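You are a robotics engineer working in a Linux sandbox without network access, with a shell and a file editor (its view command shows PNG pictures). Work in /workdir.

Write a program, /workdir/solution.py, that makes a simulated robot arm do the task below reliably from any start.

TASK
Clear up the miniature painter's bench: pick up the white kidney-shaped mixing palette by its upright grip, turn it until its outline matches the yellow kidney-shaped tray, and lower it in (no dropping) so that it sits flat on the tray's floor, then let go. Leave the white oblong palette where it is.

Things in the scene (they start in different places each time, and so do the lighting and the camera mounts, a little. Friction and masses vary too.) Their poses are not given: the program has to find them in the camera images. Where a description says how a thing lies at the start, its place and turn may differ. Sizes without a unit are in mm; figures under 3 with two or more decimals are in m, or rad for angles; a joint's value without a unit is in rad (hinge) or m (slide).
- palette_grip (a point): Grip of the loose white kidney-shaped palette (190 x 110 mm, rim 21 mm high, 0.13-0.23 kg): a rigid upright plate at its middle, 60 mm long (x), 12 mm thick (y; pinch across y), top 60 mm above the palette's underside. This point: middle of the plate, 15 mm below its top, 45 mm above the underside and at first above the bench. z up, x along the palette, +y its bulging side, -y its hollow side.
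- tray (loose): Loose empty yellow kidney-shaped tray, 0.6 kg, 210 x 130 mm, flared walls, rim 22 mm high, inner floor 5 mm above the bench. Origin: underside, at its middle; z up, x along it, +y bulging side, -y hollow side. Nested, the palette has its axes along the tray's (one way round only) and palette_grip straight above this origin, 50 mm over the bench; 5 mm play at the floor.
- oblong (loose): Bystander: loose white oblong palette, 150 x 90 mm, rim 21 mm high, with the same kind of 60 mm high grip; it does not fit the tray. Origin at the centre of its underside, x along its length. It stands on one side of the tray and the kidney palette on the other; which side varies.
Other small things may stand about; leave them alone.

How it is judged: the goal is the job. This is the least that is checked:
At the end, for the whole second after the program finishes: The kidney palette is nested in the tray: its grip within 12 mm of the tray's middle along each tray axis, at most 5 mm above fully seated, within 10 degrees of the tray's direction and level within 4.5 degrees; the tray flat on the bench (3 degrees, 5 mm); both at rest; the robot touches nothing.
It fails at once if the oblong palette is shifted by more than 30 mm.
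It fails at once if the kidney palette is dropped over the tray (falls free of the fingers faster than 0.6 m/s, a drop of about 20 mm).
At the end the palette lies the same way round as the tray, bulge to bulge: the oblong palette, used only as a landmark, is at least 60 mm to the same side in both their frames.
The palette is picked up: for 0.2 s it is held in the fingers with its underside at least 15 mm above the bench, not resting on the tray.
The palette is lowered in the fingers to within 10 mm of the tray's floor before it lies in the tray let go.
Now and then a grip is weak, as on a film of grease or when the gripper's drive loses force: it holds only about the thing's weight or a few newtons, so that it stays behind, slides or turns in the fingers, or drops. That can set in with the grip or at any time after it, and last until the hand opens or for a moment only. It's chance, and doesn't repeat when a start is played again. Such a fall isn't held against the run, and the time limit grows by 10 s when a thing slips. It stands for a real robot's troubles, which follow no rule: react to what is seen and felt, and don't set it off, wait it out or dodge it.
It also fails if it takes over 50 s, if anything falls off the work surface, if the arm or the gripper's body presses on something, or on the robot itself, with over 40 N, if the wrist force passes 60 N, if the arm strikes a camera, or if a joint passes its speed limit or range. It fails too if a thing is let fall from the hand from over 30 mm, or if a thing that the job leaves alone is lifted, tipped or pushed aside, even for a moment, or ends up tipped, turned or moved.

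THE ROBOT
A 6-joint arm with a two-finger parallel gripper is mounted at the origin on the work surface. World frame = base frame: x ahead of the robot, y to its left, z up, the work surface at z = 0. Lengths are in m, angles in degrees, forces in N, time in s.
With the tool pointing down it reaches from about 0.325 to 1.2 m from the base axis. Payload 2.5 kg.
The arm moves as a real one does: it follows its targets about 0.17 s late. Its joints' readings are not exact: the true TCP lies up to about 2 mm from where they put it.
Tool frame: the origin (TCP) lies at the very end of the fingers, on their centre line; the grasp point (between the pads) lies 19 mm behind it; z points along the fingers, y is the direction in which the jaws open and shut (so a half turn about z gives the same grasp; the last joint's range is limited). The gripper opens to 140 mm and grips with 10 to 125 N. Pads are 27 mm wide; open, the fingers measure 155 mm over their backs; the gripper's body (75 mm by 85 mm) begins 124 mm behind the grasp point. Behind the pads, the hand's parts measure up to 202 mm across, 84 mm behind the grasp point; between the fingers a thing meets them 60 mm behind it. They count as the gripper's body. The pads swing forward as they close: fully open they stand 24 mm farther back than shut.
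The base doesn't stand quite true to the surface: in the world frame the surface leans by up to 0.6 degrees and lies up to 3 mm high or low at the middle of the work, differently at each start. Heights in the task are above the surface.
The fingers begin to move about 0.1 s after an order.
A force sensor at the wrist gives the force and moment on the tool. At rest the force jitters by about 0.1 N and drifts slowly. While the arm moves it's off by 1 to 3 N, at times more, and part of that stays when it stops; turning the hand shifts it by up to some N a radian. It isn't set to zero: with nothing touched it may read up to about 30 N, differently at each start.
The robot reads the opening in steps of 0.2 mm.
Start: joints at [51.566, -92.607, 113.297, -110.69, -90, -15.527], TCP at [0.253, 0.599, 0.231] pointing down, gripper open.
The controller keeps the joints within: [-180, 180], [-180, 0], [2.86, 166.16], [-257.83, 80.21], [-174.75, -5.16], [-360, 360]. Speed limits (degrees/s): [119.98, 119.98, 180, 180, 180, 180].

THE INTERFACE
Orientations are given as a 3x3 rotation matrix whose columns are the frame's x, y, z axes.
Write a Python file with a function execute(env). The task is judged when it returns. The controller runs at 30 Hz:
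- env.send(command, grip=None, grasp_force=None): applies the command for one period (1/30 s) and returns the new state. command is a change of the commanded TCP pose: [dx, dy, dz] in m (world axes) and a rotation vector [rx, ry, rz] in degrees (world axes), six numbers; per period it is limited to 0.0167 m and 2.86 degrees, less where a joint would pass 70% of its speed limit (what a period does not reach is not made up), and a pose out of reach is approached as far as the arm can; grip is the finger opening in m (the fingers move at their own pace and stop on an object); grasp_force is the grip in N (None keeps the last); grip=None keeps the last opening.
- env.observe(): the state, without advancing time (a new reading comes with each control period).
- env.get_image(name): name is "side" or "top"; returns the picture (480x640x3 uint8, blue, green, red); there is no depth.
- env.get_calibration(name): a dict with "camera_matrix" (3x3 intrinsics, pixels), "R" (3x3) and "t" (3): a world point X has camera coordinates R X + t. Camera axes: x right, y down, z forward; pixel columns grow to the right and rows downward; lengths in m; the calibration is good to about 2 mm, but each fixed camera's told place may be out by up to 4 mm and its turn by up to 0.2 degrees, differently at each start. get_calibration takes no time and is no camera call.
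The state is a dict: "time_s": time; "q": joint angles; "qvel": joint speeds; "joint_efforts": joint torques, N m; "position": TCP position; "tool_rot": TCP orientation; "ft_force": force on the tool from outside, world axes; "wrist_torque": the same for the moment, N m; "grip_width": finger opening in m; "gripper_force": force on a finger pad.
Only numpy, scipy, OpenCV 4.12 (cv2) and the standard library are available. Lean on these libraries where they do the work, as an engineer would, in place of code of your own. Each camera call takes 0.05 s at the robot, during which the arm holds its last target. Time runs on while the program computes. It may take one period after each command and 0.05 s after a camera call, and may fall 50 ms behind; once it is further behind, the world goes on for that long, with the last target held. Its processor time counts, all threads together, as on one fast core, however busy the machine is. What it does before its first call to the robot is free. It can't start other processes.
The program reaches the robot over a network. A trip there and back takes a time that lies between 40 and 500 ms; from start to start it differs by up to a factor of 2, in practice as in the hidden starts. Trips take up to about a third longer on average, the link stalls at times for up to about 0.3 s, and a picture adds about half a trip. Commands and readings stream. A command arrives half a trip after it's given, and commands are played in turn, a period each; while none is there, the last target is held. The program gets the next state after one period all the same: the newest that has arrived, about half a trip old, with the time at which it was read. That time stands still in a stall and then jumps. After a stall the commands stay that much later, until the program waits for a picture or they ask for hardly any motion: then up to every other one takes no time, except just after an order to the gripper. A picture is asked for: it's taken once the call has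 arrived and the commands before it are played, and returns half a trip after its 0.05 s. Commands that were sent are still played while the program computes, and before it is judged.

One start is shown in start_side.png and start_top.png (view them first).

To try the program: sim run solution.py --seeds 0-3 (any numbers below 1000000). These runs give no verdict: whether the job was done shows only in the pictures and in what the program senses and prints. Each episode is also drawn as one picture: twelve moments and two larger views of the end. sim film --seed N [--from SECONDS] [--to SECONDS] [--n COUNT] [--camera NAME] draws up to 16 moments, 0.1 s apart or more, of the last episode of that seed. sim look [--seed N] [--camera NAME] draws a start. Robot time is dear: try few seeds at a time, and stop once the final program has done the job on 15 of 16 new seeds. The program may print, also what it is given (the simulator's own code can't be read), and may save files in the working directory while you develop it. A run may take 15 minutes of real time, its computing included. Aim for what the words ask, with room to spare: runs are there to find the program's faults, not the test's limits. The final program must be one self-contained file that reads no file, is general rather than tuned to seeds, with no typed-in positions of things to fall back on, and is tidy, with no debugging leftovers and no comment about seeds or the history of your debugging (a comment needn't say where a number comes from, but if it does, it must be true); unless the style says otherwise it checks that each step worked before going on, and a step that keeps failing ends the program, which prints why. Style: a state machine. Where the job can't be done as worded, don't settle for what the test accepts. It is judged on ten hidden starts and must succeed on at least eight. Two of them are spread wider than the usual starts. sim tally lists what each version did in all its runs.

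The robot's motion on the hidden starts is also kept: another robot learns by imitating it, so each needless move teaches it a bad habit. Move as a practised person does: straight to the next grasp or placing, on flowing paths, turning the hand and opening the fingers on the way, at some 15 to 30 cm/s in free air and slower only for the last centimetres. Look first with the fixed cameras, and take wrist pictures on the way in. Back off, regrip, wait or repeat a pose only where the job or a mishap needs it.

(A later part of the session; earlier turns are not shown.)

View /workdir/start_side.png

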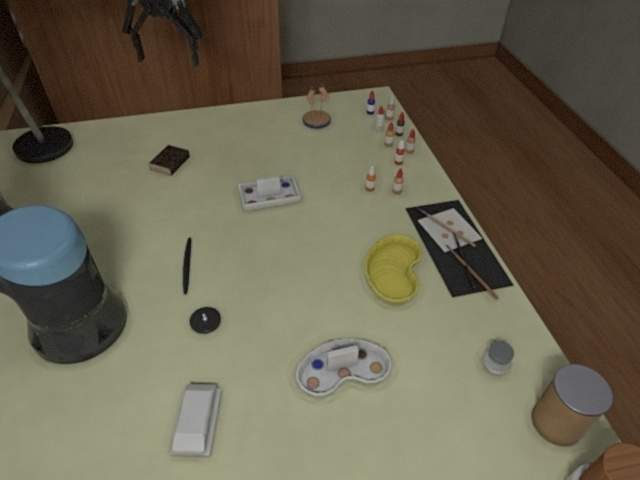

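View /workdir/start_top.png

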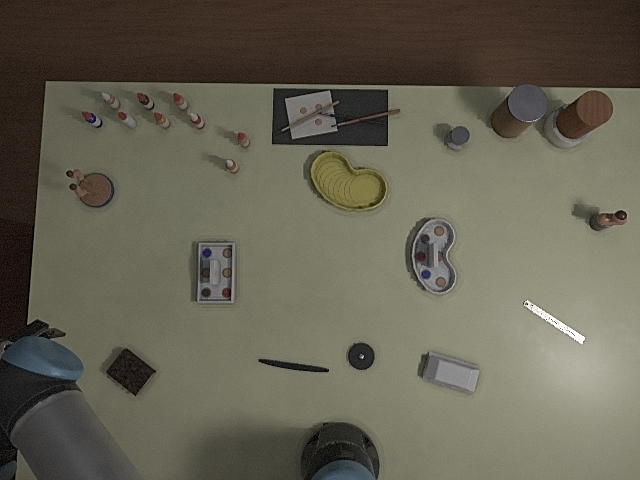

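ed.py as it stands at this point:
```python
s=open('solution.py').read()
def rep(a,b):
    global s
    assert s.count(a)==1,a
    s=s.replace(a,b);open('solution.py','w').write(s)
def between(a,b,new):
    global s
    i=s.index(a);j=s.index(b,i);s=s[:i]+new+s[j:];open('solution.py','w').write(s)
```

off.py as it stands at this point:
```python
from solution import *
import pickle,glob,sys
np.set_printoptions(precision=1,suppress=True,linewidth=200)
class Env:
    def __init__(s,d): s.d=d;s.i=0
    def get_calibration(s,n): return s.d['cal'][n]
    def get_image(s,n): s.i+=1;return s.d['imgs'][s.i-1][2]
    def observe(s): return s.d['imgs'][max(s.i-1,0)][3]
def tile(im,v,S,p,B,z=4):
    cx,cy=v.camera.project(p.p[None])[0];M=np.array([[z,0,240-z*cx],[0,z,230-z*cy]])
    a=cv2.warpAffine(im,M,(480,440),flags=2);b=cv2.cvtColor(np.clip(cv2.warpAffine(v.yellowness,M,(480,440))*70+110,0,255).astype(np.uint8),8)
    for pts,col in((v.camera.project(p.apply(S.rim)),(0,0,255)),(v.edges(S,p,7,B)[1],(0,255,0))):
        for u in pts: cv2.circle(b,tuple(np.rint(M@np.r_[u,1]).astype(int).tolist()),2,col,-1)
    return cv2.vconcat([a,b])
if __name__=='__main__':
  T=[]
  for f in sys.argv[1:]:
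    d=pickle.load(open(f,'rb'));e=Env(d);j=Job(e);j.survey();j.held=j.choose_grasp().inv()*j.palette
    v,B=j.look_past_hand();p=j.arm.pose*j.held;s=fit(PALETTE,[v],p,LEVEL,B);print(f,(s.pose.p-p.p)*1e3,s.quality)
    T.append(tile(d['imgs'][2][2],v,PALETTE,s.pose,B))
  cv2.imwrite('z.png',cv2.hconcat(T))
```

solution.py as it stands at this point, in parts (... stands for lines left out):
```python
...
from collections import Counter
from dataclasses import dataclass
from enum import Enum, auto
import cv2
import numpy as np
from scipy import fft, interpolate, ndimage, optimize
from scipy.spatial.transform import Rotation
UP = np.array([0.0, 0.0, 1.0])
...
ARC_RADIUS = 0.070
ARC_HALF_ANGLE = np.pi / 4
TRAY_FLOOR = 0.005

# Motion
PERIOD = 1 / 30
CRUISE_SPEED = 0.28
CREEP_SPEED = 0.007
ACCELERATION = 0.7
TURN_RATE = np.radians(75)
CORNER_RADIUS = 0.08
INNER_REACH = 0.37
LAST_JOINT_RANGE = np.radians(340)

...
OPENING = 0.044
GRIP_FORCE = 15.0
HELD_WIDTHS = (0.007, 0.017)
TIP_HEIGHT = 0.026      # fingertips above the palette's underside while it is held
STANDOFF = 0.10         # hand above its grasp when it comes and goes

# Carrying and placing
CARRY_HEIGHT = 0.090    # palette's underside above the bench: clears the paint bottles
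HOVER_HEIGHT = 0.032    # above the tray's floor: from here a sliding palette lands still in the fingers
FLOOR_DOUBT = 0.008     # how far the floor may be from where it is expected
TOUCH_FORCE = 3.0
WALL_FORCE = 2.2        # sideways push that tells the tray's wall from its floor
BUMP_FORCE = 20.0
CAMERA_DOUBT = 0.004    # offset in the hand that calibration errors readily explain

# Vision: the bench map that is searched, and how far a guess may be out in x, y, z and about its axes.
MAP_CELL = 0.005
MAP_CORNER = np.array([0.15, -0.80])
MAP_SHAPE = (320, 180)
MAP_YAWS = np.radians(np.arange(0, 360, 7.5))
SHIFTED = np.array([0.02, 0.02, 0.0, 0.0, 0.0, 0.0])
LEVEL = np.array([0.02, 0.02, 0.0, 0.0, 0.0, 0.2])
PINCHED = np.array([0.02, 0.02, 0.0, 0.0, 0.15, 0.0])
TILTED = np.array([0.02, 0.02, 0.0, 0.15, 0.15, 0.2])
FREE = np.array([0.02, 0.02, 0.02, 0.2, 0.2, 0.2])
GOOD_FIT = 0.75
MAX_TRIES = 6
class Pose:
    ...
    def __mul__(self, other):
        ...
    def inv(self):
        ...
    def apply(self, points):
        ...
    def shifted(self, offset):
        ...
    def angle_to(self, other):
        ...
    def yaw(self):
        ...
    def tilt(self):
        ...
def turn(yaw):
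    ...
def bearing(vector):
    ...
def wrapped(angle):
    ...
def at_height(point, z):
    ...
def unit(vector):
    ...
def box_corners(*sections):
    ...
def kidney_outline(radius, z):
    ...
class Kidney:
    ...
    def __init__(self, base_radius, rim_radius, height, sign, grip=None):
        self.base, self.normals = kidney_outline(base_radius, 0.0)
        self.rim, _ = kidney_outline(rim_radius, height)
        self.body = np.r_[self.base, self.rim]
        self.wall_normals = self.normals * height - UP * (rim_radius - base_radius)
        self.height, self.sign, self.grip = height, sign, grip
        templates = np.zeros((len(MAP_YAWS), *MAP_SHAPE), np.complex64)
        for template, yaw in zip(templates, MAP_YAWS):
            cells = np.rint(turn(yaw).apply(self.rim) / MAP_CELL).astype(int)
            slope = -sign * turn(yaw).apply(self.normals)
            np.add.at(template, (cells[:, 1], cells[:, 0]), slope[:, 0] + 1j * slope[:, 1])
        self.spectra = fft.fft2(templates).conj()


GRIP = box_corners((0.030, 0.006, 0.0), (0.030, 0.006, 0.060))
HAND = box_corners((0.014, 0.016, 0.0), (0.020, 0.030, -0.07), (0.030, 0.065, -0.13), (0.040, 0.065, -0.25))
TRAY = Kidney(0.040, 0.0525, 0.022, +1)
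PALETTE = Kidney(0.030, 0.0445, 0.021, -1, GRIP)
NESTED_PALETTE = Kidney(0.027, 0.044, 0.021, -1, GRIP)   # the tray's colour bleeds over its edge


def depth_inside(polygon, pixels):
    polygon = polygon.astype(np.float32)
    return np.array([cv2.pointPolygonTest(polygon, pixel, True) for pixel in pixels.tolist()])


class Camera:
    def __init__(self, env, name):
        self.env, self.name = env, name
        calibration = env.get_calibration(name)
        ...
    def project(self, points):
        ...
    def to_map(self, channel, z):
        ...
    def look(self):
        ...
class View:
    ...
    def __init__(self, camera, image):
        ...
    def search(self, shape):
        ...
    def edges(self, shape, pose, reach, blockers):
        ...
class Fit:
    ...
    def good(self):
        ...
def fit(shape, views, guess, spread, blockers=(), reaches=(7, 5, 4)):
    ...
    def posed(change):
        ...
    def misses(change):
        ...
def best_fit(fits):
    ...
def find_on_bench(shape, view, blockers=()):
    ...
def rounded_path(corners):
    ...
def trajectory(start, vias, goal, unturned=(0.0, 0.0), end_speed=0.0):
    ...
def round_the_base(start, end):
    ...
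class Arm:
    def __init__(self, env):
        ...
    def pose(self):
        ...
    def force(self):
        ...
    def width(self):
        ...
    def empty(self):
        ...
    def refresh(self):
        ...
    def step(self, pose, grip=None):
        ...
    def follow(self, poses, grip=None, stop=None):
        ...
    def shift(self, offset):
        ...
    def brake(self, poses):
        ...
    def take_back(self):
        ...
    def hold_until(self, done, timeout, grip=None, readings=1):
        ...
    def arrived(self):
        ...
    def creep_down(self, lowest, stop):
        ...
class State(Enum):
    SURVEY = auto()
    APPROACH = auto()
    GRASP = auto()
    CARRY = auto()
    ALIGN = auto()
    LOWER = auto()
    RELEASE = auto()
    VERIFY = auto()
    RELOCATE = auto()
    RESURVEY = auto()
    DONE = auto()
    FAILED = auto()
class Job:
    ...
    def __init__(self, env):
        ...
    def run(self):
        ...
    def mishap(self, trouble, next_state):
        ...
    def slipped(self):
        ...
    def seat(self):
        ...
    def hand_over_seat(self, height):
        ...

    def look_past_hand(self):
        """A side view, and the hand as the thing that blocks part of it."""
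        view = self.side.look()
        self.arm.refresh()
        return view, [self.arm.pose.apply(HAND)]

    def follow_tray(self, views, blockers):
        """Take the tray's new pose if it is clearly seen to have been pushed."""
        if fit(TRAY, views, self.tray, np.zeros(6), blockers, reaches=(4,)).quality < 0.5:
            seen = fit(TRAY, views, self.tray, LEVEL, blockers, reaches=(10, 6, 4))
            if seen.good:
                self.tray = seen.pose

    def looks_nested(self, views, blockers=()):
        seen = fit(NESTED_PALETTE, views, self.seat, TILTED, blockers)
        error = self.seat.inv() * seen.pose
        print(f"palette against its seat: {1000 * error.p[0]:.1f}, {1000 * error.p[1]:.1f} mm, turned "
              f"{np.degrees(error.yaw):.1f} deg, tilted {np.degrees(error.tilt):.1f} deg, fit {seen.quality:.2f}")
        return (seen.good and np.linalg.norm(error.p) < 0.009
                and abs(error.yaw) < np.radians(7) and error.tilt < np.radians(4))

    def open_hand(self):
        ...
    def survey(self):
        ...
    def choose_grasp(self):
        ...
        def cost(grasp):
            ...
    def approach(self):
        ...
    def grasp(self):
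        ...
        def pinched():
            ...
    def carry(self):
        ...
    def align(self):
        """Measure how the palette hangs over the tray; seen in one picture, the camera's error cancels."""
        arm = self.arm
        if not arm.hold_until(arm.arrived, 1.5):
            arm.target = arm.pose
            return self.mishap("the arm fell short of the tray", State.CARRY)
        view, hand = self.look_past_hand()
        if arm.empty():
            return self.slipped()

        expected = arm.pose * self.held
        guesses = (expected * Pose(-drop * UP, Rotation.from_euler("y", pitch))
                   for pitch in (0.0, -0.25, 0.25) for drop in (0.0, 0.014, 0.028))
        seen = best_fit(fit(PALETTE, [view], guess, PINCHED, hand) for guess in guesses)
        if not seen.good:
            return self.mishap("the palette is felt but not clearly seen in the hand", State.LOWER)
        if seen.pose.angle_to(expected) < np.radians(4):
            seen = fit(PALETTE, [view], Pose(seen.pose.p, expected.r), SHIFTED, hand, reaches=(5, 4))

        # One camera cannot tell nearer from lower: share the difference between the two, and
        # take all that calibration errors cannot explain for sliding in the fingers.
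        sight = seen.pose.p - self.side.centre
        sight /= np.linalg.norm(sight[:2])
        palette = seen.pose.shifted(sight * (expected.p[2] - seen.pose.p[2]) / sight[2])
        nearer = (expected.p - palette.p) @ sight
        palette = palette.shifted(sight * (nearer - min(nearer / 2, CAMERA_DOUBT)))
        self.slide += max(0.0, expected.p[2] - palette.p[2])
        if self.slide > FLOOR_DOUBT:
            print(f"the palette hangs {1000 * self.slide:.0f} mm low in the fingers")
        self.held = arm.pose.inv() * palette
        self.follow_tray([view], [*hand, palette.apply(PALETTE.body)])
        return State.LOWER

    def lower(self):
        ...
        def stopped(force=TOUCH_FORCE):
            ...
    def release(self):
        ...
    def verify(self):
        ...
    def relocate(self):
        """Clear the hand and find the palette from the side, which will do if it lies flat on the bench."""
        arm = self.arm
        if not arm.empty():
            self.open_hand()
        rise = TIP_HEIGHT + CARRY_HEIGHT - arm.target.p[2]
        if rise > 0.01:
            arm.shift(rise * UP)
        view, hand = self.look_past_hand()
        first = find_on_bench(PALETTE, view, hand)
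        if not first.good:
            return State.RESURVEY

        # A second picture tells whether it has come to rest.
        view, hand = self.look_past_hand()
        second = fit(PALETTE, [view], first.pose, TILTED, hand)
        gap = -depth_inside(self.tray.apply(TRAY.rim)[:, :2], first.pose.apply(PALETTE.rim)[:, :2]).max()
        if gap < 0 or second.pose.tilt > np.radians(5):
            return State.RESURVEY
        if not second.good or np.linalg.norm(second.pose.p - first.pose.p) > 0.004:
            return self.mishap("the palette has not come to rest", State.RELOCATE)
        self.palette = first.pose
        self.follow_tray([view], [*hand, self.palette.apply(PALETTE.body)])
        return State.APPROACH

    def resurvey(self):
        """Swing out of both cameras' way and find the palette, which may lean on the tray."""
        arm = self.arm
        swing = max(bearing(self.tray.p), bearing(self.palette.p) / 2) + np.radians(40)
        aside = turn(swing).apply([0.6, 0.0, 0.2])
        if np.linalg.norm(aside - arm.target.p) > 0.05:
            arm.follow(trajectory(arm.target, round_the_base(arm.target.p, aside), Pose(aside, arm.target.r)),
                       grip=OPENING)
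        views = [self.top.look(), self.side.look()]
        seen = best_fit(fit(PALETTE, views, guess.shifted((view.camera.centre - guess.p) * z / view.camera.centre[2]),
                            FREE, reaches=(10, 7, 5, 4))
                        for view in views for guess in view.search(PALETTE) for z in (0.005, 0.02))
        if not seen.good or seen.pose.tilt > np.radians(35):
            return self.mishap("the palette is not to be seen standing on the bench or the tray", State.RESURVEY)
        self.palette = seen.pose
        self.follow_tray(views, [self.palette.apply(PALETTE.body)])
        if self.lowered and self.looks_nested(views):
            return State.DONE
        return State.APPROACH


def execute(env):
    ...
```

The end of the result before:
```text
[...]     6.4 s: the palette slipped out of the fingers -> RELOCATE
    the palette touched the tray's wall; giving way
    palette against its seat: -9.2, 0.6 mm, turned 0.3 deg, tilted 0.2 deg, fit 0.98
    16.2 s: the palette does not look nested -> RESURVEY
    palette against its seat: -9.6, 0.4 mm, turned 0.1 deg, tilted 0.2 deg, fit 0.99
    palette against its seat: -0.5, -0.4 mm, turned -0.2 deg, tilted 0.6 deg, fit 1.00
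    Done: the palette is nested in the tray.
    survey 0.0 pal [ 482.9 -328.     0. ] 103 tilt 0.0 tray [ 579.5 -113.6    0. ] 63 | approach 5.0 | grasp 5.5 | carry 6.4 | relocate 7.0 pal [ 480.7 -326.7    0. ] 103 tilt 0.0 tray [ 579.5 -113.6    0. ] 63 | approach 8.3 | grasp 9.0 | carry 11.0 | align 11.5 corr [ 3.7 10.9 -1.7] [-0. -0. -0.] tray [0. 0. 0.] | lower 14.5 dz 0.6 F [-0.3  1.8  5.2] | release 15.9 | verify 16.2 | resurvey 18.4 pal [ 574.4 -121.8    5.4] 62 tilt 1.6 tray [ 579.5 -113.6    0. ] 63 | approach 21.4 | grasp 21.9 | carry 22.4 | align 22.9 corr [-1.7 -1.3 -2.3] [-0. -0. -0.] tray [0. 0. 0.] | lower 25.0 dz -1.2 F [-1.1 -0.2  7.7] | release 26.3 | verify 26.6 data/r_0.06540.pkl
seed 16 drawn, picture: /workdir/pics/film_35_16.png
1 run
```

```bash
cd /workdir; python3 - <<'E'
from ed import *
between("        if fit(TRAY, views, self.tray, np.zeros(6)","    def looks_nested",'''        unmoved = fit(TRAY, views, self.tray, np.zeros(6), blockers, reaches=(4,))
        if unmoved.quality < 0.8:
            moved = fit(TRAY, views, self.tray, LEVEL, blockers, reaches=(10, 6, 4))
            if moved.good and moved.quality > unmoved.quality + 0.2:
                self.tray = moved.pose

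''')
rep("        error = self.seat.inv()","        if seen.good:\n            self.follow_tray(views, [*blockers, seen.pose.apply(PALETTE.body)])\n        error = self.seat.inv()")
E
python3 - <<'E'
from off import *
for f in sorted(glob.glob('data/r_*')):
    d=pickle.load(open(f,'rb'));e=Env(d);j=Job(e);j.survey();t=j.tray
    for i,im in enumerate(d['imgs']):
        if im[0]=='verify':
            e.i=i;j.tray=t;v,B=j.look_past_hand();r=j.looks_nested([v],B)
            if j.tray is not t or not r: print('   ',f,r,(j.tray.p-t.p)*1e3,np.degrees(j.tray.angle_to(t)))
E
```

```text
palette against its seat: -2.3, -2.8 mm, turned 4.9 deg, tilted 0.1 deg, fit 1.00
    data/r_0.01211.pkl True [ 1.  -4.6  0. ] 5.4378919138054
palette against its seat: 0.8, -0.2 mm, turned 0.3 deg, tilted 0.7 deg, fit 1.00
palette against its seat: 1.1, -0.2 mm, turned -0.9 deg, tilted 0.3 deg, fit 1.00
palette against its seat: -0.2, 0.4 mm, turned 0.3 deg, tilted 0.7 deg, fit 0.96
palette against its seat: 2.2, -0.0 mm, turned -0.2 deg, tilted 1.2 deg, fit 1.00
palette against its seat: -0.8, -1.7 mm, turned 3.9 deg, tilted 0.6 deg, fit 1.00
palette against its seat: 0.3, -0.7 mm, turned -0.3 deg, tilted 0.9 deg, fit 1.00
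palette against its seat: 0.7, -0.0 mm, turned -0.4 deg, tilted 0.3 deg, fit 1.00
palette against its seat: 0.2, 0.9 mm, turned -0.8 deg, tilted 1.0 deg, fit 1.00
palette against its seat: -0.7, 1.8 mm, turned 0.4 deg, tilted 1.0 deg, fit 1.00
palette against its seat: 0.9, 0.8 mm, turned -0.4 deg, tilted 0.8 deg, fit 1.00
palette against its seat: 0.5, -2.0 mm, turned -0.2 deg, tilted 1.7 deg, fit 0.97
palette against its seat: -9.2, 0.6 mm, turned 0.3 deg, tilted 0.2 deg, fit 0.98
    data/r_0.06540.pkl False [0. 0. 0.] 0.0
palette against its seat: 5.5, -3.5 mm, turned -4.6 deg, tilted 0.6 deg, fit 1.00
    data/r_0.06540.pkl True [-5.3 -4.3  0. ] 4.34428356052731
palette against its seat: -0.0, -1.8 mm, turned -0.8 deg, tilted 0.8 deg, fit 1.00
```

```bash
cd /workdir; python3 - <<'E'
from ed import *
rep("        if seen.good:\n            self.follow_tray(views, [*blockers, seen.pose.apply(PALETTE.body)])\n","")
between("    def follow_tray","    def looks_nested",'''    def follow_tray(self, views, palette, hand=()):
        """Take the tray's new pose if it is clearly seen to have been pushed."""
        blockers = [*hand, palette.apply(PALETTE_HALO)]
        unmoved = fit(TRAY, views, self.tray, np.zeros(6), blockers, reaches=(4,))
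        if not unmoved.good:
            moved = fit(TRAY, views, self.tray, LEVEL, blockers, reaches=(10, 6, 4))
            if moved.good and moved.quality > unmoved.quality + 0.35:
                self.tray = moved.pose

''')
rep("[view], [*hand, palette.apply(PALETTE.body)])","[view], palette, hand)")
rep("[view], [*hand, self.palette.apply(PALETTE.body)])","[view], self.palette, hand)")
rep("views, [self.palette.apply(PALETTE.body)])","views, self.palette)")
rep("        self.body = np.r_[self.base, self.rim]\n","")
rep("\n\n\ndef depth_inside","\nPALETTE_HALO = np.r_[kidney_outline(0.045, 0.0)[0], kidney_outline(0.056, 0.021)[0]]   # hides or blurs the tray\n\n\ndef depth_inside")
rep("np.linalg.norm(error.p) < 0.009","np.linalg.norm(error.p) < 0.010")
E
python3 - <<'E'
from off import *
n=0
for f in sorted(glob.glob('data/r_*')):
    d=pickle.load(open(f,'rb'));e=Env(d);j=Job(e);j.survey();t=j.tray
    for i,im in enumerate(d['imgs']):
        if im[0] in('verify','align'):
            e.i=i;j.tray=t;v,B=j.look_past_hand();g=j.seat if im[0]=='verify' else t.shifted(UP*(j.arm.pose.p[2]-.026))
            j.follow_tray([v],fit(PALETTE,[v],g,SHIFTED,B).pose,B);n+=1
            if j.tray is not t: print('   ',f,im[0],(j.tray.p-t.p)*1e3,np.degrees(j.tray.angle_to(t)))
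print(n,'checked')
E
sim run solution.py --seeds 100-107
```

```text
    data/r_0.06540.pkl align [-2.6 -6.1  0. ] 2.0399539260752126
31 checked
seed 100: ran (11.22 s)
  peaks (forces smoothed over 0.04 s; joint_speed as a share of its limit): {'wrist_N': 22.06, 'joint_speed': 0.23}
  printed:
    palette against its seat: -0.1, 0.9 mm, turned -0.2 deg, tilted 0.9 deg, fit 1.00
    Done: the palette is nested in the tray.
seed 101: ran (13.17 s)
  peaks (forces smoothed over 0.04 s; joint_speed as a share of its limit): {'wrist_N': 39.33, 'joint_speed': 0.32}
  printed:
    palette against its seat: -1.1, 0.5 mm, turned -0.1 deg, tilted 1.3 deg, fit 0.97
    Done: the palette is nested in the tray.
seed 102: ran (14.32 s)
  peaks (forces smoothed over 0.04 s; joint_speed as a share of its limit): {'wrist_N': 18.55, 'joint_speed': 0.38}
  printed:
    palette against its seat: -1.0, -0.6 mm, turned 1.5 deg, tilted 0.8 deg, fit 1.00
    Done: the palette is nested in the tray.
seed 103: ran (11.87 s)
  peaks (forces smoothed over 0.04 s; joint_speed as a share of its limit): {'wrist_N': 21.97, 'joint_speed': 0.34}
  printed:
    palette against its seat: 3.0, 0.0 mm, turned 0.2 deg, tilted 1.1 deg, fit 1.00
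    Done: the palette is nested in the tray.
seed 104: ran (12.14 s)
  peaks (forces smoothed over 0.04 s; joint_speed as a share of its limit): {'wrist_N': 8.42, 'joint_speed': 0.39}
  printed:
    palette against its seat: 0.4, -0.6 mm, turned -1.1 deg, tilted 1.0 deg, fit 1.00
    Done: the palette is nested in the tray.
seed 105: ran (13.62 s)
  peaks (forces smoothed over 0.04 s; joint_speed as a share of its limit): {'wrist_N': 26.5, 'joint_speed': 0.37}
  printed:
    palette against its seat: 0.9, -0.2 mm, turned 0.5 deg, tilted 0.8 deg, fit 1.00
    Done: the palette is nested in the tray.
seed 106: ran (11.61 s)
  peaks (forces smoothed over 0.04 s; joint_speed as a share of its limit): {'wrist_N': 11.54, 'joint_speed': 0.48}
  printed:
    palette against its seat: -0.8, 1.0 mm, turned 0.8 deg, tilted 0.7 deg, fit 0.97
    Done: the palette is nested in the tray.
seed 107: ran (14.36 s)
  peaks (forces smoothed over 0.04 s; joint_speed as a share of its limit): {'wrist_N': 29.79, 'joint_speed': 0.36}
  printed:
    palette against its seat: -0.1, -1.9 mm, turned 0.2 deg, tilted 0.8 deg, fit 1.00
    Done: the palette is nested in the tray.
seed 100 drawn, picture: /workdir/pics/film_43_100.png
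seed 101 drawn, picture: /workdir/pics/film_43_101.png
seed 102 drawn, picture: /workdir/pics/film_43_102.png
seed 103 drawn, picture: /workdir/pics/film_43_103.png
seed 104 drawn, picture: /workdir/pics/film_43_104.png
seed 105 drawn, picture: /workdir/pics/film_43_105.png
seed 106 drawn, picture: /workdir/pics/film_43_106.png
seed 107 drawn, picture: /workdir/pics/film_43_107.png
8 run
```

```bash
cd /workdir; cat solution.py dbg.py > d.py; sim run d.py --seeds 101-101; python3 - <<'E'
from off import *
import os
f=max(glob.glob('data/r_*'),key=os.path.getmtime);d=pickle.load(open(f,'rb'));L=d['log'];f0=L[0][2]['ft_force']
k=np.argmax([np.linalg.norm(s['ft_force']-f0) for t,c,s in L])
for t,c,s in L[k-24:k+6]: print(t,'%.2f'%s['time_s'],'%.2f'%(c[2]*1e3),s['position']*1e3,s['ft_force']-f0,'%.1f %.1f'%(s['grip_width']*1e3,s['gripper_force']))
E
```

```text
seed 101: ran (13.14 s, 0.08 s of it while the program computed)
  peaks (forces smoothed over 0.04 s; joint_speed as a share of its limit): {'wrist_N': 37.99, 'joint_speed': 0.32}
  printed:
    palette against its seat: -1.0, 0.6 mm, turned -0.6 deg, tilted 1.6 deg, fit 0.97
    Done: the palette is nested in the tray.
    survey 0.0 pal [ 518.6 -232.5    0. ] 118 tilt 0.0 tray [571.6 -11.3   0. ] 172 | approach 4.6 | grasp 5.2 | carry 7.2 | align 7.6 corr [-1.5 -0.2 -0.7] [-0. -0. -0.] tray [0. 0. 0.] | lower 10.0 dz -0.9 F [-1.9  0.6 10. ] | release 11.4 | verify 11.8 data/r_0.05417.pkl
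seed 101 drawn, picture: /workdir/pics/film_44_101.png
1 run
lower 9.44 -0.23 [573.  -11.1  33.5] [-0.7 -1.6 -1.5] 11.4 17.9
lower 9.47 -0.23 [573.  -11.   33.5] [-0.7 -1.5 -1.2] 11.4 17.9
lower 9.51 -0.23 [573.  -11.   33.4] [-0.5 -1.3 -1.3] 11.4 17.9
lower 9.53 -0.23 [573.  -11.   33.3] [-0.7 -1.5 -1.2] 11.4 17.9
lower 9.57 -0.23 [573.  -11.   33.1] [-0.6 -1.6 -1.1] 11.4 17.9
lower 9.60 -0.23 [573.  -11.   32.9] [-0.6 -1.6 -1.2] 11.4 17.9
lower 9.62 -0.23 [573.  -11.1  32.8] [-0.7 -1.7 -1.2] 11.4 17.9
lower 9.67 -0.23 [573.  -11.   32.5] [-0.6 -1.6 -1.2] 11.4 17.9
lower 9.69 -0.23 [573.  -11.   32.4] [-0.5 -1.5 -1.1] 11.4 17.9
lower 9.74 -0.23 [573. -11.  32.] [-0.4 -1.4 -1.2] 11.4 17.9
lower 9.78 -0.23 [573.  -11.   31.8] [-0.4 -1.7 -0.9] 11.4 17.9
lower 9.80 -0.23 [573.  -11.   31.7] [-0.5 -1.7 -0.8] 11.4 17.9
lower 9.83 -0.23 [573.  -11.   31.4] [-0.8 -1.7 -0.8] 11.4 17.9
lower 9.87 -0.23 [573.  -11.   31.2] [-0.6 -1.5 -1. ] 11.4 17.9
lower 9.90 -0.23 [573. -11.  31.] [-0.9 -1.7  0.1] 11.4 18.1
lower 9.92 -0.23 [573.  -11.   30.8] [-1.3 -1.7  1.9] 11.4 18.2
lower 9.97 3.01 [573.2 -11.1  30.7] [-2.6 -1.   8.7] 11.4 19.0
release 10.00 0.00 [573.5 -11.2  30.7] [-3.3 -0.7 12.1] 11.4 19.3
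release 10.03 0.00 [573.6 -11.2  30.6] [-4.2 -0.5 15.2] 11.4 19.7
release 10.05 0.00 [573.7 -11.3  30.6] [-5.  -0.3 18.1] 11.4 20.0
release 10.11 0.00 [574.1 -11.4  30.5] [-6.3  0.2 24.6] 11.4 20.7
release 10.14 0.00 [574.3 -11.4  30.5] [-7.2  0.5 28.4] 11.4 21.1
release 10.18 0.00 [574.5 -11.5  30.4] [-8.1  0.4 32.2] 11.4 21.5
release 10.20 0.00 [574.6 -11.5  30.4] [-8.7  0.7 35. ] 11.4 21.8
release 10.23 0.00 [574.8 -11.6  30.4] [-9.4  1.3 38.6] 11.4 22.2
release 10.27 0.00 [575.  -11.6  30.4] [-8.2  1.  35.4] 11.4 22.0
release 10.29 0.00 [574.9 -11.6  30.5] [-1.3 -0.9 19.6] 11.4 20.2
release 10.32 0.00 [574.7 -11.6  30.7] [ 1.5 -2.4  8.1] 11.4 19.0
release 10.37 0.00 [574.  -11.4  30.5] [-0.7 -1.6 -0.2] 17.2 0.0
release 10.40 0.00 [573.5 -11.2  30.4] [-0.8 -1.6 -0. ] 25.4 0.0
```

```bash
cd /workdir; sed -i 's/^CREEP_SPEED = 0.007/CREEP_SPEED = 0.005/; s/^FLOOR_DOUBT = 0.008/FLOOR_DOUBT = 0.007/' solution.py; sim run solution.py --seeds 200-215 | sed 's/(forces smoothed.*limit)//'; sim tally | tail -3
```

```text
seed 200: ran (11.67 s)
  peaks : {'wrist_N': 17.09, 'joint_speed': 0.32}
  printed:
    palette against its seat: 0.4, -1.1 mm, turned -0.1 deg, tilted 0.7 deg, fit 0.96
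    Done: the palette is nested in the tray.
seed 201: ran (12.25 s)
  peaks : {'wrist_N': 6.81, 'joint_speed': 0.35}
  printed:
    palette against its seat: -0.1, -0.0 mm, turned 0.5 deg, tilted 0.3 deg, fit 0.99
    Done: the palette is nested in the tray.
seed 202: ran (13.48 s, 0.05 s of it while the program computed)
  peaks : {'wrist_N': 11.34, 'joint_speed': 0.51}
  printed:
    palette against its seat: -0.4, 0.6 mm, turned -0.3 deg, tilted 0.6 deg, fit 1.00
    Done: the palette is nested in the tray.
seed 203: ran (11.42 s, 0.07 s of it while the program computed)
  peaks : {'wrist_N': 15.22, 'joint_speed': 0.4}
  printed:
    palette against its seat: 2.4, 1.9 mm, turned -1.3 deg, tilted 2.5 deg, fit 0.89
    Done: the palette is nested in the tray.
seed 204: ran (12.07 s)
  peaks : {'wrist_N': 23.47, 'joint_speed': 0.55}
  printed:
    palette against its seat: -0.9, -1.1 mm, turned -0.2 deg, tilted 0.7 deg, fit 0.97
    Done: the palette is nested in the tray.
seed 205: ran (12.54 s)
  peaks : {'wrist_N': 18.69, 'joint_speed': 0.39}
  printed:
    palette against its seat: 0.9, -0.7 mm, turned -0.1 deg, tilted 0.8 deg, fit 1.00
    Done: the palette is nested in the tray.
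seed 206: ran (20.95 s)
  peaks : {'wrist_N': 18.26, 'joint_speed': 0.31}
  printed:
    6.6 s: the palette slipped out of the fingers -> RELOCATE
    10.0 s: the palette slipped out of the fingers -> RELOCATE
    palette against its seat: -1.1, -0.2 mm, turned -0.1 deg, tilted 1.2 deg, fit 0.95
    Done: the palette is nested in the tray.
seed 207: ran (17.38 s)
  peaks : {'wrist_N': 10.14, 'joint_speed': 0.47}
  printed:
    6.7 s: the palette slipped out of the fingers -> RELOCATE
    palette against its seat: -0.3, -0.5 mm, turned 0.6 deg, tilted 0.3 deg, fit 0.96
    Done: the palette is nested in the tray.
seed 208: ran (14.47 s)
  peaks : {'wrist_N': 11.47, 'joint_speed': 0.36}
  printed:
    palette against its seat: -1.3, 0.4 mm, turned -0.5 deg, tilted 1.2 deg, fit 1.00
    Done: the palette is nested in the tray.
seed 209: ran (14.33 s)
  peaks : {'wrist_N': 19.23, 'joint_speed': 0.52}
  printed:
    palette against its seat: 1.0, -0.8 mm, turned 0.0 deg, tilted 1.0 deg, fit 1.00
    Done: the palette is nested in the tray.
seed 210: ran (13.82 s)
  peaks : {'wrist_N': 23.78, 'joint_speed': 0.47}
  printed:
    palette against its seat: -2.5, -0.1 mm, turned 0.5 deg, tilted 0.6 deg, fit 0.98
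    Done: the palette is nested in the tray.
seed 211: ran (11.91 s, 0.07 s of it while the program computed)
  peaks : {'wrist_N': 23.44, 'joint_speed': 0.3}
  printed:
    palette against its seat: -0.9, 1.6 mm, turned 0.4 deg, tilted 0.6 deg, fit 0.99
    Done: the palette is nested in the tray.
seed 212: ran (13.25 s, 0.09 s of it while the program computed)
  peaks : {'wrist_N': 14.62, 'joint_speed': 0.36}
  printed:
    palette against its seat: -1.0, -1.0 mm, turned 0.4 deg, tilted 1.2 deg, fit 1.00
    Done: the palette is nested in the tray.
seed 213: ran (11.82 s)
  peaks : {'wrist_N': 11.32, 'joint_speed': 0.46}
  printed:
    palette against its seat: -0.2, -0.7 mm, turned 0.3 deg, tilted 0.8 deg, fit 1.00
    Done: the palette is nested in the tray.
seed 214: ran (13.6 s)
  peaks : {'wrist_N': 16.02, 'joint_speed': 0.33}
  printed:
    palette against its seat: -0.7, -1.7 mm, turned 1.8 deg, tilted 3.2 deg, fit 0.98
    Done: the palette is nested in the tray.
seed 215: ran (10.32 s, 0.05 s of it while the program computed)
  peaks : {'wrist_N': 10.5, 'joint_speed': 0.32}
  printed:
    palette against its seat: -0.0, -0.3 mm, turned 0.0 deg, tilted 0.6 deg, fit 1.00
    Done: the palette is nested in the tray.
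seed 200 drawn, picture: /workdir/pics/film_60_200.png
seed 201 drawn, picture: /workdir/pics/film_60_201.png
seed 202 drawn, picture: /workdir/pics/film_60_202.png
seed 203 drawn, picture: /workdir/pics/film_60_203.png
seed 204 drawn, picture: /workdir/pics/film_60_204.png
seed 205 drawn, picture: /workdir/pics/film_60_205.png
seed 206 drawn, picture: /workdir/pics/film_60_206.png
seed 207 drawn, picture: /workdir/pics/film_60_207.png
seed 208 drawn, picture: /workdir/pics/film_60_208.png
seed 209 drawn, picture: /workdir/pics/film_60_209.png
seed 210 drawn, picture: /workdir/pics/film_60_210.png
seed 211 drawn, picture: /workdir/pics/film_60_211.png
seed 212 drawn, picture: /workdir/pics/film_60_212.png
seed 213 drawn, picture: /workdir/pics/film_60_213.png
seed 214 drawn, picture: /workdir/pics/film_60_214.png
seed 215 drawn, picture: /workdir/pics/film_60_215.png
16 run
version 17, solution.py: 8 runs, on seeds 100-107; peak wrist force 39 N, highest fall 0 mm, largest shift of a thing to be left alone 0 mm
version 18, d.py: 1 runs, on seeds 101; peak wrist force 38 N, highest fall 0 mm, largest shift of a thing to be left alone 0 mm
version 19, solution.py as it stands: 16 runs, on seeds 200-215; peak wrist force 24 N, highest fall 0 mm, largest shift of a thing to be left alone 0 mm
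```

```bash
cd /workdir; python3 - <<'E'
import cv2,numpy as np
T=[]
for s in range(200,216):
    im=cv2.imread('pics/film_60_%d.png'%s)[675:,600:];f=im.astype(float)
    m=((f[...,1]>1.6*f[...,0])&(f[...,1]>.72*f[...,2])&(f[...,1]>60));m[:150]=0;m[340:]=0;m[:,:180]=0;m[:,430:]=0
    y,x=np.median(np.argwhere(m),0).astype(int);t=cv2.resize(im[y-55:y+45,x-60:x+60],None,fx=3.5,fy=3.5,interpolation=2);cv2.putText(t,str(s),(5,20),0,.7,(0,0,255),2);T.append(t)
cv2.imwrite('z.png',cv2.vconcat([cv2.hconcat(T[i:i+4]) for i in range(0,16,4)]))
E
sed -n '/^class Job/,$p' solution.py; grep -niE "seed|debug|dbg|pickle|open\(" solution.py
```

View /workdir/z.png

```text
class Job:
    """Each state is a method that does one step, checks it, and returns the next state."""

    def __init__(self, env):
        self.arm = Arm(env)
        self.top, self.side = Camera(env, "top"), Camera(env, "side")
        self.tray = None
        self.palette = None     # where it was last seen lying
        self.held = None        # the palette's pose in the tool frame
        self.slide = 0.0        # how far it has slid down in the fingers
        self.lowered = False    # whether it was last let go on the tray's floor
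        self.trouble = None

    def run(self):
        steps = {State.SURVEY: self.survey, State.APPROACH: self.approach, State.GRASP: self.grasp,
                 State.CARRY: self.carry, State.ALIGN: self.align, State.LOWER: self.lower,
                 State.RELEASE: self.release, State.VERIFY: self.verify,
                 State.RELOCATE: self.relocate, State.RESURVEY: self.resurvey}
        state, tries = State.SURVEY, Counter()
        while state in steps:
            tries[state] += 1
            state = steps[state]() if tries[state] <= MAX_TRIES else State.FAILED
        print("Done: the palette is nested in the tray." if state is State.DONE else f"Giving up: {self.trouble}.")

    def mishap(self, trouble, next_state):
        self.trouble = trouble
        print(f"{self.arm.state['time_s']:.1f} s: {trouble} -> {next_state.name}")
        return next_state

    def slipped(self):
        return self.mishap("the palette slipped out of the fingers", State.RELOCATE)

    @property
    def seat(self):
        """The pose of the nested palette."""
        return self.tray.shifted(TRAY_FLOOR * UP)

    def hand_over_seat(self, height):
        return self.seat.shifted(height * UP) * self.held.inv()

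    def look_past_hand(self):
        """A side view, and the hand as the thing that blocks part of it."""
        view = self.side.look()
        self.arm.refresh()
        return view, [self.arm.pose.apply(HAND)]

    def follow_tray(self, views, palette, hand=()):
        """Take the tray's new pose if it is clearly seen to have been pushed."""
        blockers = [*hand, palette.apply(PALETTE_HALO)]
        unmoved = fit(TRAY, views, self.tray, np.zeros(6), blockers, reaches=(4,))
        if not unmoved.good:
            moved = fit(TRAY, views, self.tray, LEVEL, blockers, reaches=(10, 6, 4))
            if moved.good and moved.quality > unmoved.quality + 0.35:
                self.tray = moved.pose

    def looks_nested(self, views, blockers=()):
        seen = fit(NESTED_PALETTE, views, self.seat, TILTED, blockers)
        error = self.seat.inv() * seen.pose
        print(f"palette against its seat: {1000 * error.p[0]:.1f}, {1000 * error.p[1]:.1f} mm, turned "
              f"{np.degrees(error.yaw):.1f} deg, tilted {np.degrees(error.tilt):.1f} deg, fit {seen.quality:.2f}")
        return (seen.good and np.linalg.norm(error.p) < 0.010
                and abs(error.yaw) < np.radians(7) and error.tilt < np.radians(4))

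    def open_hand(self):
        return self.arm.hold_until(lambda: self.arm.width > 2 * HELD_WIDTHS[1], 2.5, grip=OPENING)

    def survey(self):
        views = [self.top.look(), self.side.look()]
        tray = best_fit(find_on_bench(TRAY, view) for view in views)
        if not tray.good:
            return self.mishap("the tray is not to be seen", State.SURVEY)
        self.tray = tray.pose

        # Shift the cameras until they agree on the tray, trusting the top one more.
        sights = [fit(TRAY, [view], tray.pose, LEVEL, reaches=(10, 6, 4)) for view in views]
        if all(sight.good for sight in sights):
            agreed = np.average([sight.pose.p for sight in sights], axis=0, weights=(2, 1))
            self.tray = Pose(agreed, sights[0].pose.r)
            for view, sight in zip(views, sights):
                view.camera.centre += agreed - sight.pose.p

        palette = best_fit(find_on_bench(PALETTE, view) for view in views)
        if not palette.good:
            return self.mishap("the kidney palette is not to be seen", State.SURVEY)
        self.palette = palette.pose
        return State.APPROACH

    def choose_grasp(self):
        """The nearer of the two grasps, unless it would take the last joint out of its range."""
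        hand = self.arm.target

        def cost(grasp):
            to_grasp = wrapped(grasp.yaw - hand.yaw)
            to_tray = to_grasp + wrapped(self.tray.yaw - self.palette.yaw)
            last_joint = np.radians(self.arm.state["q"][5]) - bearing(hand.p) + np.array(
                [bearing(grasp.p) - to_grasp, bearing(self.tray.p) - to_tray])
            return np.abs(last_joint).max() > LAST_JOINT_RANGE, abs(to_grasp)

        return min((self.palette * Pose(TIP_HEIGHT * UP, Rotation.from_euler(axis, np.pi)) for axis in "xy"), key=cost)

    def approach(self):
        arm = self.arm
        grasp = self.choose_grasp()
        self.held, self.slide, self.lowered = grasp.inv() * self.palette, 0.0, False
        above = grasp.apply(-STANDOFF * UP)
        way = trajectory(arm.target, [*round_the_base(arm.target.p, above), above], grasp, unturned=(0.0, 0.07))
        free = arm.force
        if not arm.follow(way, grip=OPENING, stop=lambda: np.linalg.norm(arm.force - free) > BUMP_FORCE):
            arm.take_back()
            return self.mishap("the hand met something on its way to the grip", State.RELOCATE)
        return State.GRASP

    def grasp(self):
        arm = self.arm

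        def pinched():
            return arm.width < HELD_WIDTHS[1] and arm.state["gripper_force"] > 0.5 * GRIP_FORCE

        arm.hold_until(lambda: pinched() or arm.empty(), 1.8, grip=0.0, readings=3)
        if arm.empty() or arm.width > HELD_WIDTHS[1]:
            return self.mishap("the fingers did not close on the grip", State.RELOCATE)
        if not pinched():
            self.open_hand()
            return self.mishap("the pinch is too weak to lift with", State.GRASP)
        return State.CARRY

    def carry(self):
        arm = self.arm
        hover = self.hand_over_seat(HOVER_HEIGHT)
        if np.linalg.norm((hover.p - arm.target.p)[:2]) > 0.02 or hover.angle_to(arm.target) > 0.2:
            lifted, arriving = (at_height(pose.p, CARRY_HEIGHT + TIP_HEIGHT) for pose in (arm.target, hover))
            vias = [lifted, *round_the_base(lifted, arriving), arriving]
        else:
            vias = []
        way = iter(trajectory(arm.target, vias, hover, unturned=(0.06, 0.025) if vias else (0.0, 0.0)))
        if not arm.follow(way, stop=arm.empty):
            arm.brake(way)
            return self.slipped()
        return State.ALIGN

    def align(self):
        """Measure how the palette hangs over the tray; seen in one picture, the camera's error cancels."""
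        arm = self.arm
        if not arm.hold_until(arm.arrived, 1.5):
            arm.target = arm.pose
            return self.mishap("the arm fell short of the tray", State.CARRY)
        view, hand = self.look_past_hand()
        if arm.empty():
            return self.slipped()

        expected = arm.pose * self.held
        guesses = (expected * Pose(-drop * UP, Rotation.from_euler("y", pitch))
                   for pitch in (0.0, -0.25, 0.25) for drop in (0.0, 0.014, 0.028))
        seen = best_fit(fit(PALETTE, [view], guess, PINCHED, hand) for guess in guesses)
        if not seen.good:
            return self.mishap("the palette is felt but not clearly seen in the hand", State.LOWER)
        if seen.pose.angle_to(expected) < np.radians(4):
            seen = fit(PALETTE, [view], Pose(seen.pose.p, expected.r), SHIFTED, hand, reaches=(5, 4))

        # One camera cannot tell nearer from lower: share the difference between the two, and
        # take all that calibration errors cannot explain for sliding in the fingers.
        sight = seen.pose.p - self.side.centre
        sight /= np.linalg.norm(sight[:2])
        palette = seen.pose.shifted(sight * (expected.p[2] - seen.pose.p[2]) / sight[2])
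        nearer = (expected.p - palette.p) @ sight
        palette = palette.shifted(sight * (nearer - min(nearer / 2, CAMERA_DOUBT)))
        self.slide += max(0.0, expected.p[2] - palette.p[2])
        if self.slide > FLOOR_DOUBT:
            print(f"the palette hangs {1000 * self.slide:.0f} mm low in the fingers")
        self.held = arm.pose.inv() * palette
        self.follow_tray([view], palette, hand)
        return State.LOWER

    def lower(self):
        arm = self.arm
        hanging = arm.force
        seated = self.hand_over_seat(0.0)
        lowest = seated.p[2] - self.slide - FLOOR_DOUBT

        def stopped(force=TOUCH_FORCE):
            return arm.empty() or arm.force[2] - hanging[2] > force

        way = trajectory(arm.target, [self.hand_over_seat(HOVER_HEIGHT / 2).p], self.hand_over_seat(FLOOR_DOUBT),
                         unturned=(0.0, 0.012), end_speed=CREEP_SPEED)
        touched = not arm.follow(way, stop=lambda: stopped(2 * TOUCH_FORCE))
        for _ in range(MAX_TRIES):
            if not (touched or arm.creep_down(lowest, stopped)):
                break
            push = arm.force - hanging
            arm.take_back()
            if arm.empty():
                return self.slipped()
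            if np.linalg.norm(push[:2]) < max(WALL_FORCE, 0.55 * push[2]):
                if arm.target.p[2] < seated.p[2] + FLOOR_DOUBT:
                    return State.RELEASE
                break
            print("the palette touched the tray's wall; giving way")
            arm.shift(0.003 * at_height(unit(push[:2]), 0.0))
            touched = not arm.hold_until(lambda: not stopped(), 0.6)

        # The floor was not felt where it should be: let go only if the palette is seen to be seated.
        view, hand = self.look_past_hand()
        if self.looks_nested([view], hand):
            return State.RELEASE
        return self.mishap("the palette did not come down on the tray's floor", State.CARRY)

    def release(self):
        if not self.open_hand():
            return self.mishap("the fingers do not open", State.RELEASE)
        self.lowered = True
        self.arm.shift(STANDOFF * UP)
        return State.VERIFY

    def verify(self):
        view, hand = self.look_past_hand()
        if self.looks_nested([view], hand):
            return State.DONE
        return self.mishap("the palette does not look nested", State.RESURVEY)

    def relocate(self):
        """Clear the hand and find the palette from the side, which will do if it lies flat on the bench."""
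        arm = self.arm
        if not arm.empty():
            self.open_hand()
        rise = TIP_HEIGHT + CARRY_HEIGHT - arm.target.p[2]
        if rise > 0.01:
            arm.shift(rise * UP)
        view, hand = self.look_past_hand()
        first = find_on_bench(PALETTE, view, hand)
        if not first.good:
            return State.RESURVEY

        # A second picture tells whether it has come to rest.
        view, hand = self.look_past_hand()
        second = fit(PALETTE, [view], first.pose, TILTED, hand)
        gap = -depth_inside(self.tray.apply(TRAY.rim)[:, :2], first.pose.apply(PALETTE.rim)[:, :2]).max()
        if gap < 0 or second.pose.tilt > np.radians(5):
            return State.RESURVEY
        if not second.good or np.linalg.norm(second.pose.p - first.pose.p) > 0.004:
            return self.mishap("the palette has not come to rest", State.RELOCATE)
        self.palette = first.pose
        self.follow_tray([view], self.palette, hand)
        return State.APPROACH

    def resurvey(self):
        """Swing out of both cameras' way and find the palette, which may lean on the tray."""
        arm = self.arm
        swing = max(bearing(self.tray.p), bearing(self.palette.p) / 2) + np.radians(40)
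        aside = turn(swing).apply([0.6, 0.0, 0.2])
        if np.linalg.norm(aside - arm.target.p) > 0.05:
            arm.follow(trajectory(arm.target, round_the_base(arm.target.p, aside), Pose(aside, arm.target.r)),
                       grip=OPENING)
        views = [self.top.look(), self.side.look()]
        seen = best_fit(fit(PALETTE, views, guess.shifted((view.camera.centre - guess.p) * z / view.camera.centre[2]),
                            FREE, reaches=(10, 7, 5, 4))
                        for view in views for guess in view.search(PALETTE) for z in (0.005, 0.02))
        if not seen.good or seen.pose.tilt > np.radians(35):
            return self.mishap("the palette is not to be seen standing on the bench or the tray", State.RESURVEY)
        self.palette = seen.pose
        self.follow_tray(views, self.palette)
        if self.lowered and self.looks_nested(views):
            return State.DONE
        return State.APPROACH


def execute(env):
    Job(env).run()
numpy/_core/fromnumeric.py:3860: RuntimeWarning: Mean of empty slice.
  return _methods._mean(a, axis=axis, dtype=dtype,
numpy/_core/_methods.py:136: RuntimeWarning: invalid value encountered in divide
  ret = um.true_divide(
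<stdin>:6: RuntimeWarning: invalid value encountered in cast
<stdin>:6: RuntimeWarning: overflow encountered in scalar subtract
Traceback (most recent call last):
  File "<stdin>", line 6, in <module>
cv2.error: OpenCV(4.12.0) /io/opencv/modules/imgproc/src/resize.cpp:4208: error: (-215:Assertion failed) !ssize.empty() in function 'resize'
```

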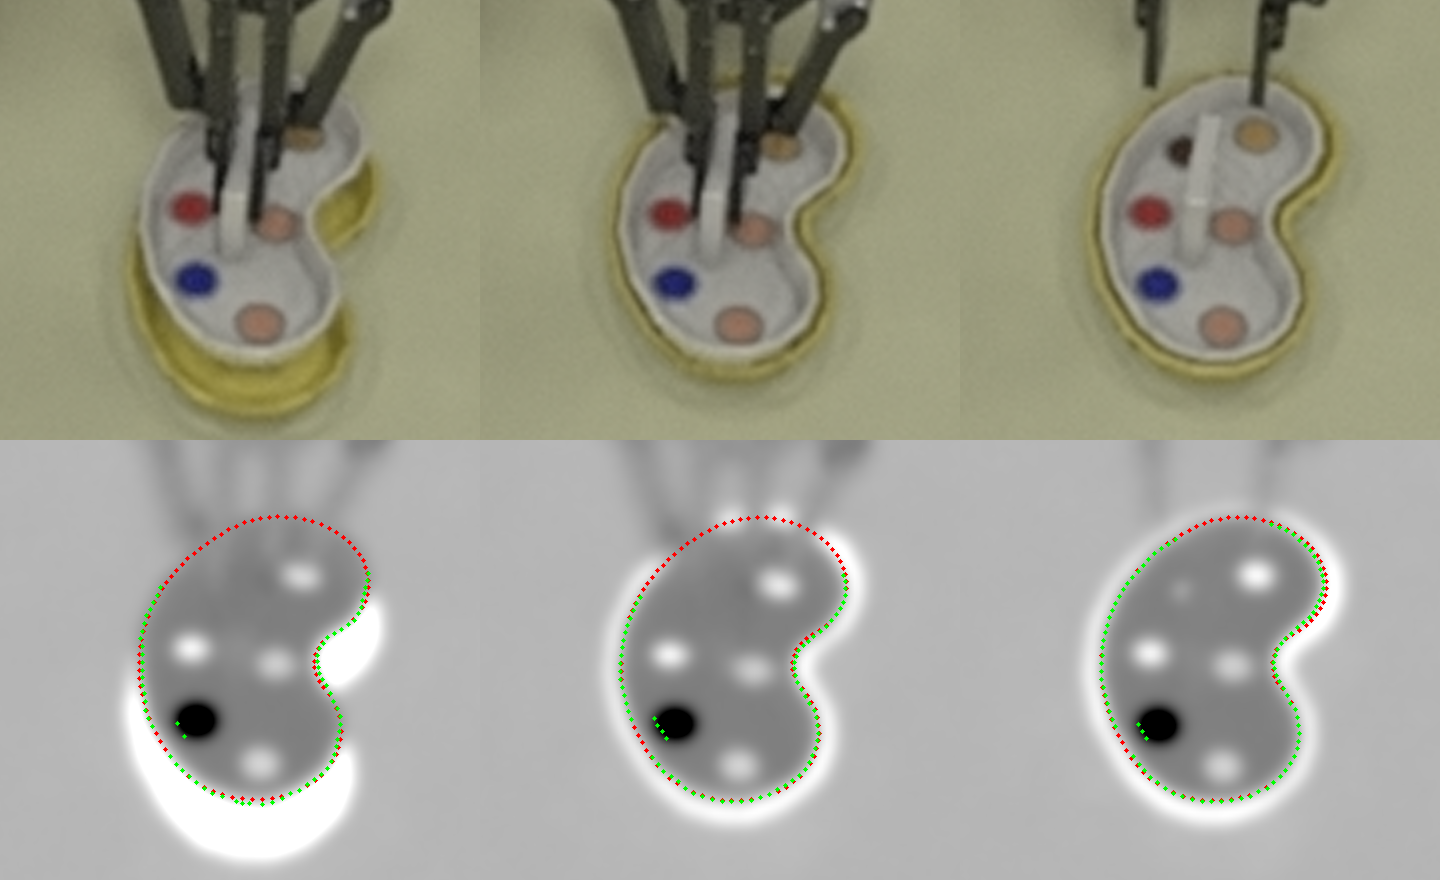

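```bash
cd /workdir; python3 - <<'E'
import cv2,numpy as np
T=[]
for s in range(200,216):
    t=cv2.resize(cv2.imread('pics/film_60_%d.png'%s)[675:,600:][165:325,215:425],None,fx=2.4,fy=2.4,interpolation=2);cv2.putText(t,str(s),(5,20),0,.7,(0,0,255),2);T.append(t)
cv2.imwrite('z.png',cv2.vconcat([cv2.hconcat(T[i:i+4]) for i in range(0,16,4)]))
E
mkdir -p dev; for f in *.py m.pkl data; do [ $f = solution.py ] || mv $f dev/; done; ls
```

View /workdir/z.png

```text
dev
pics
solution.py
start_side.png
start_top.png
z.png
```

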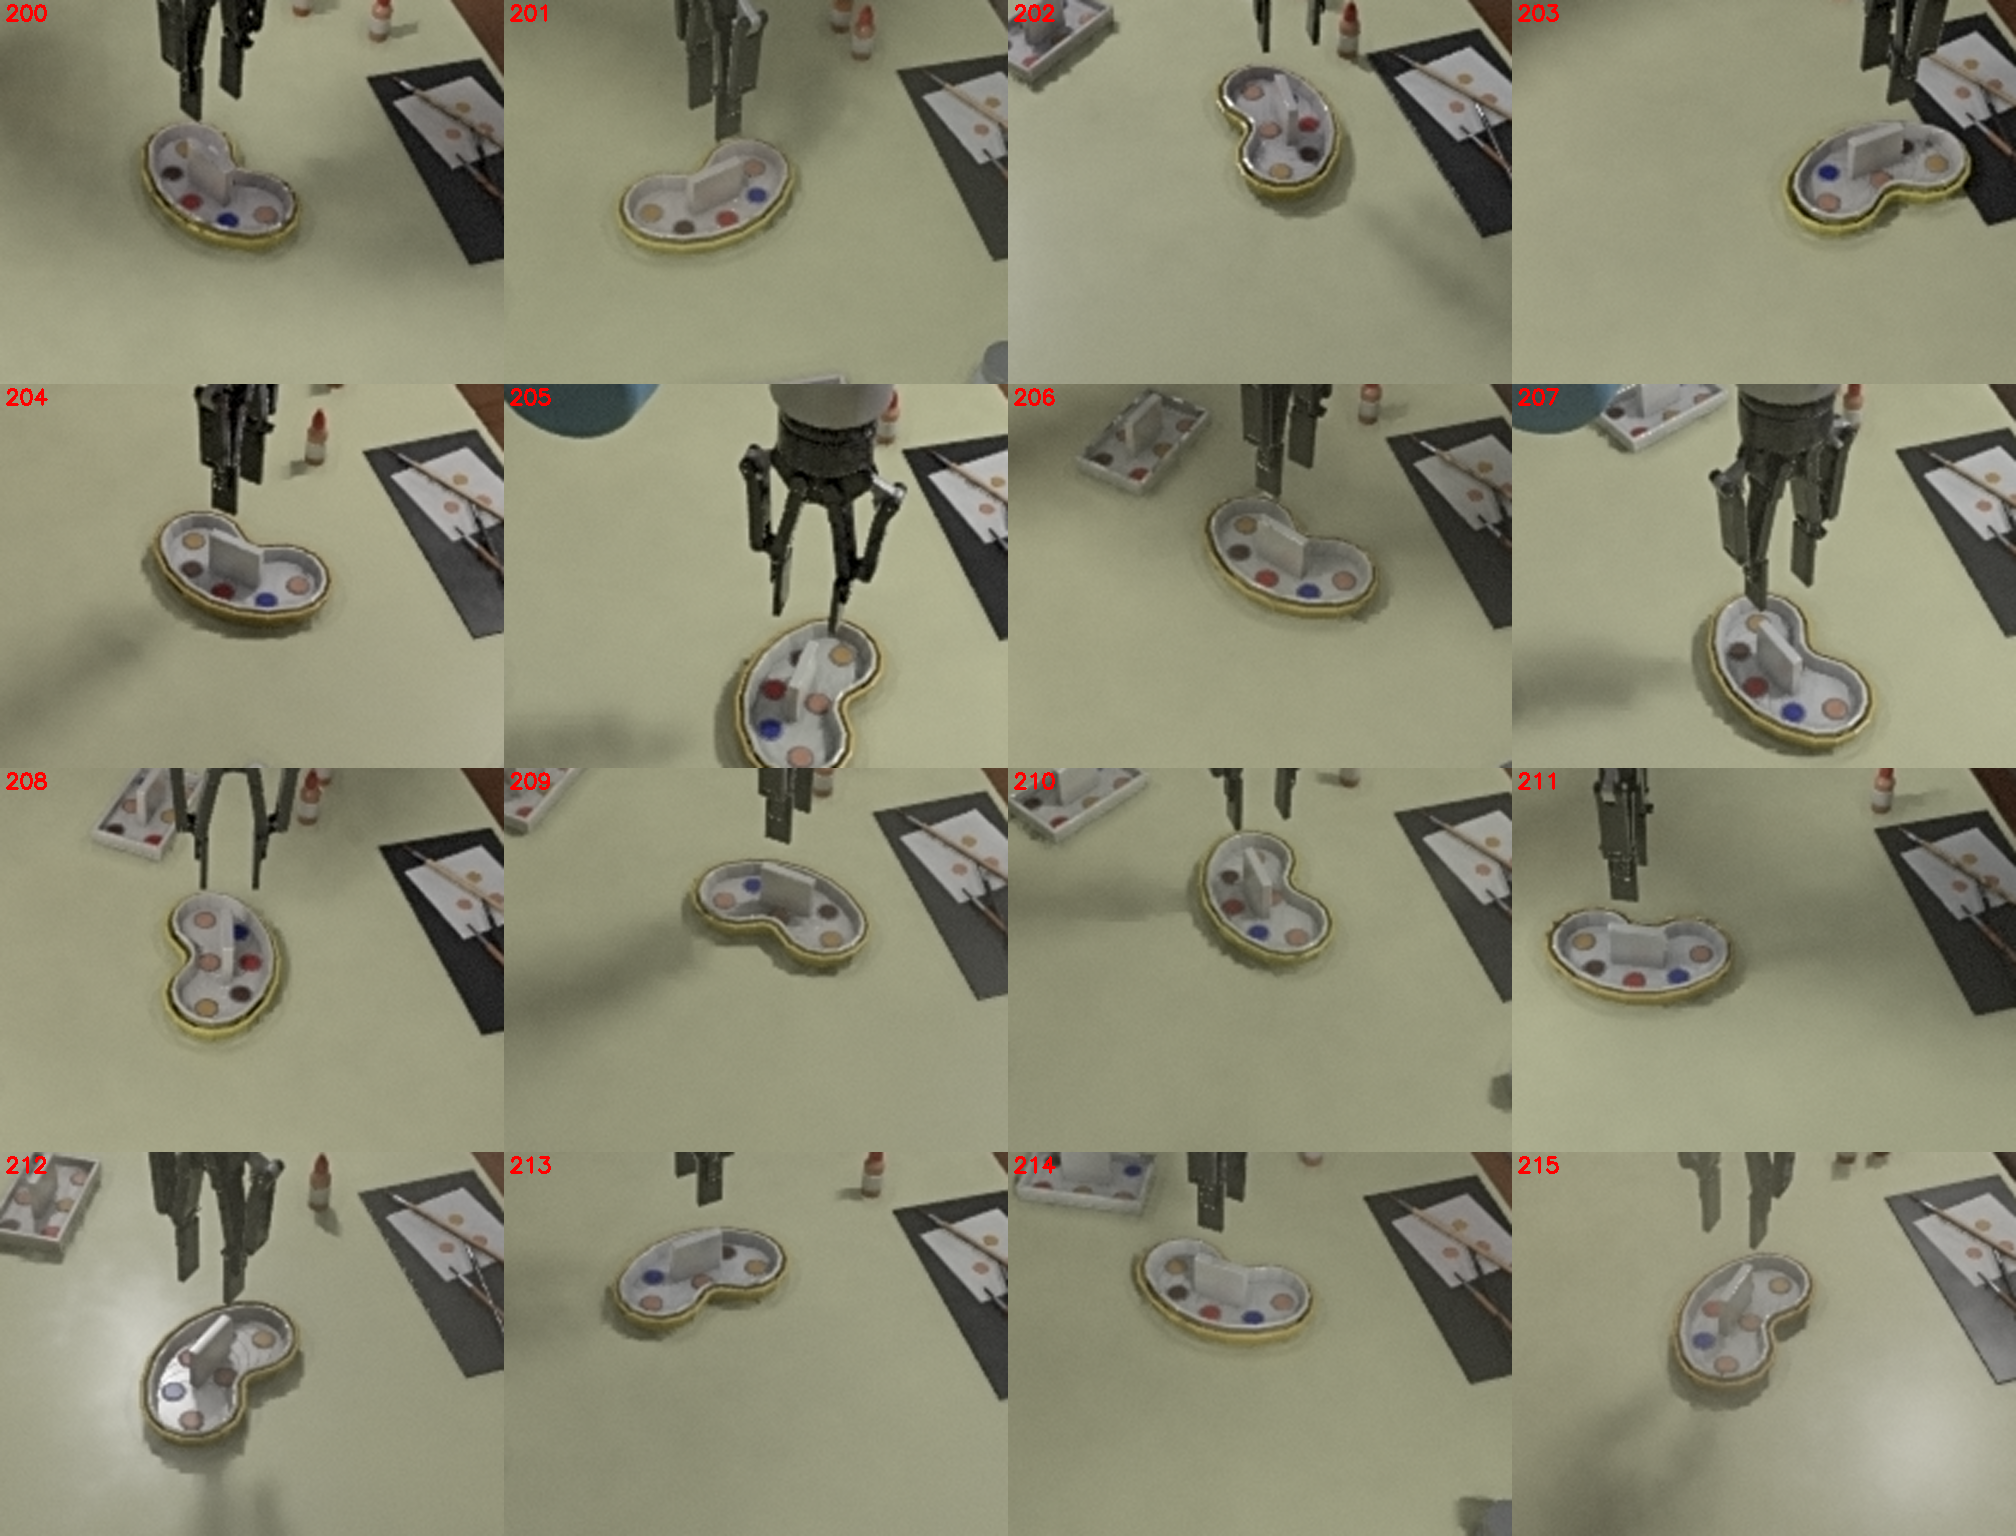

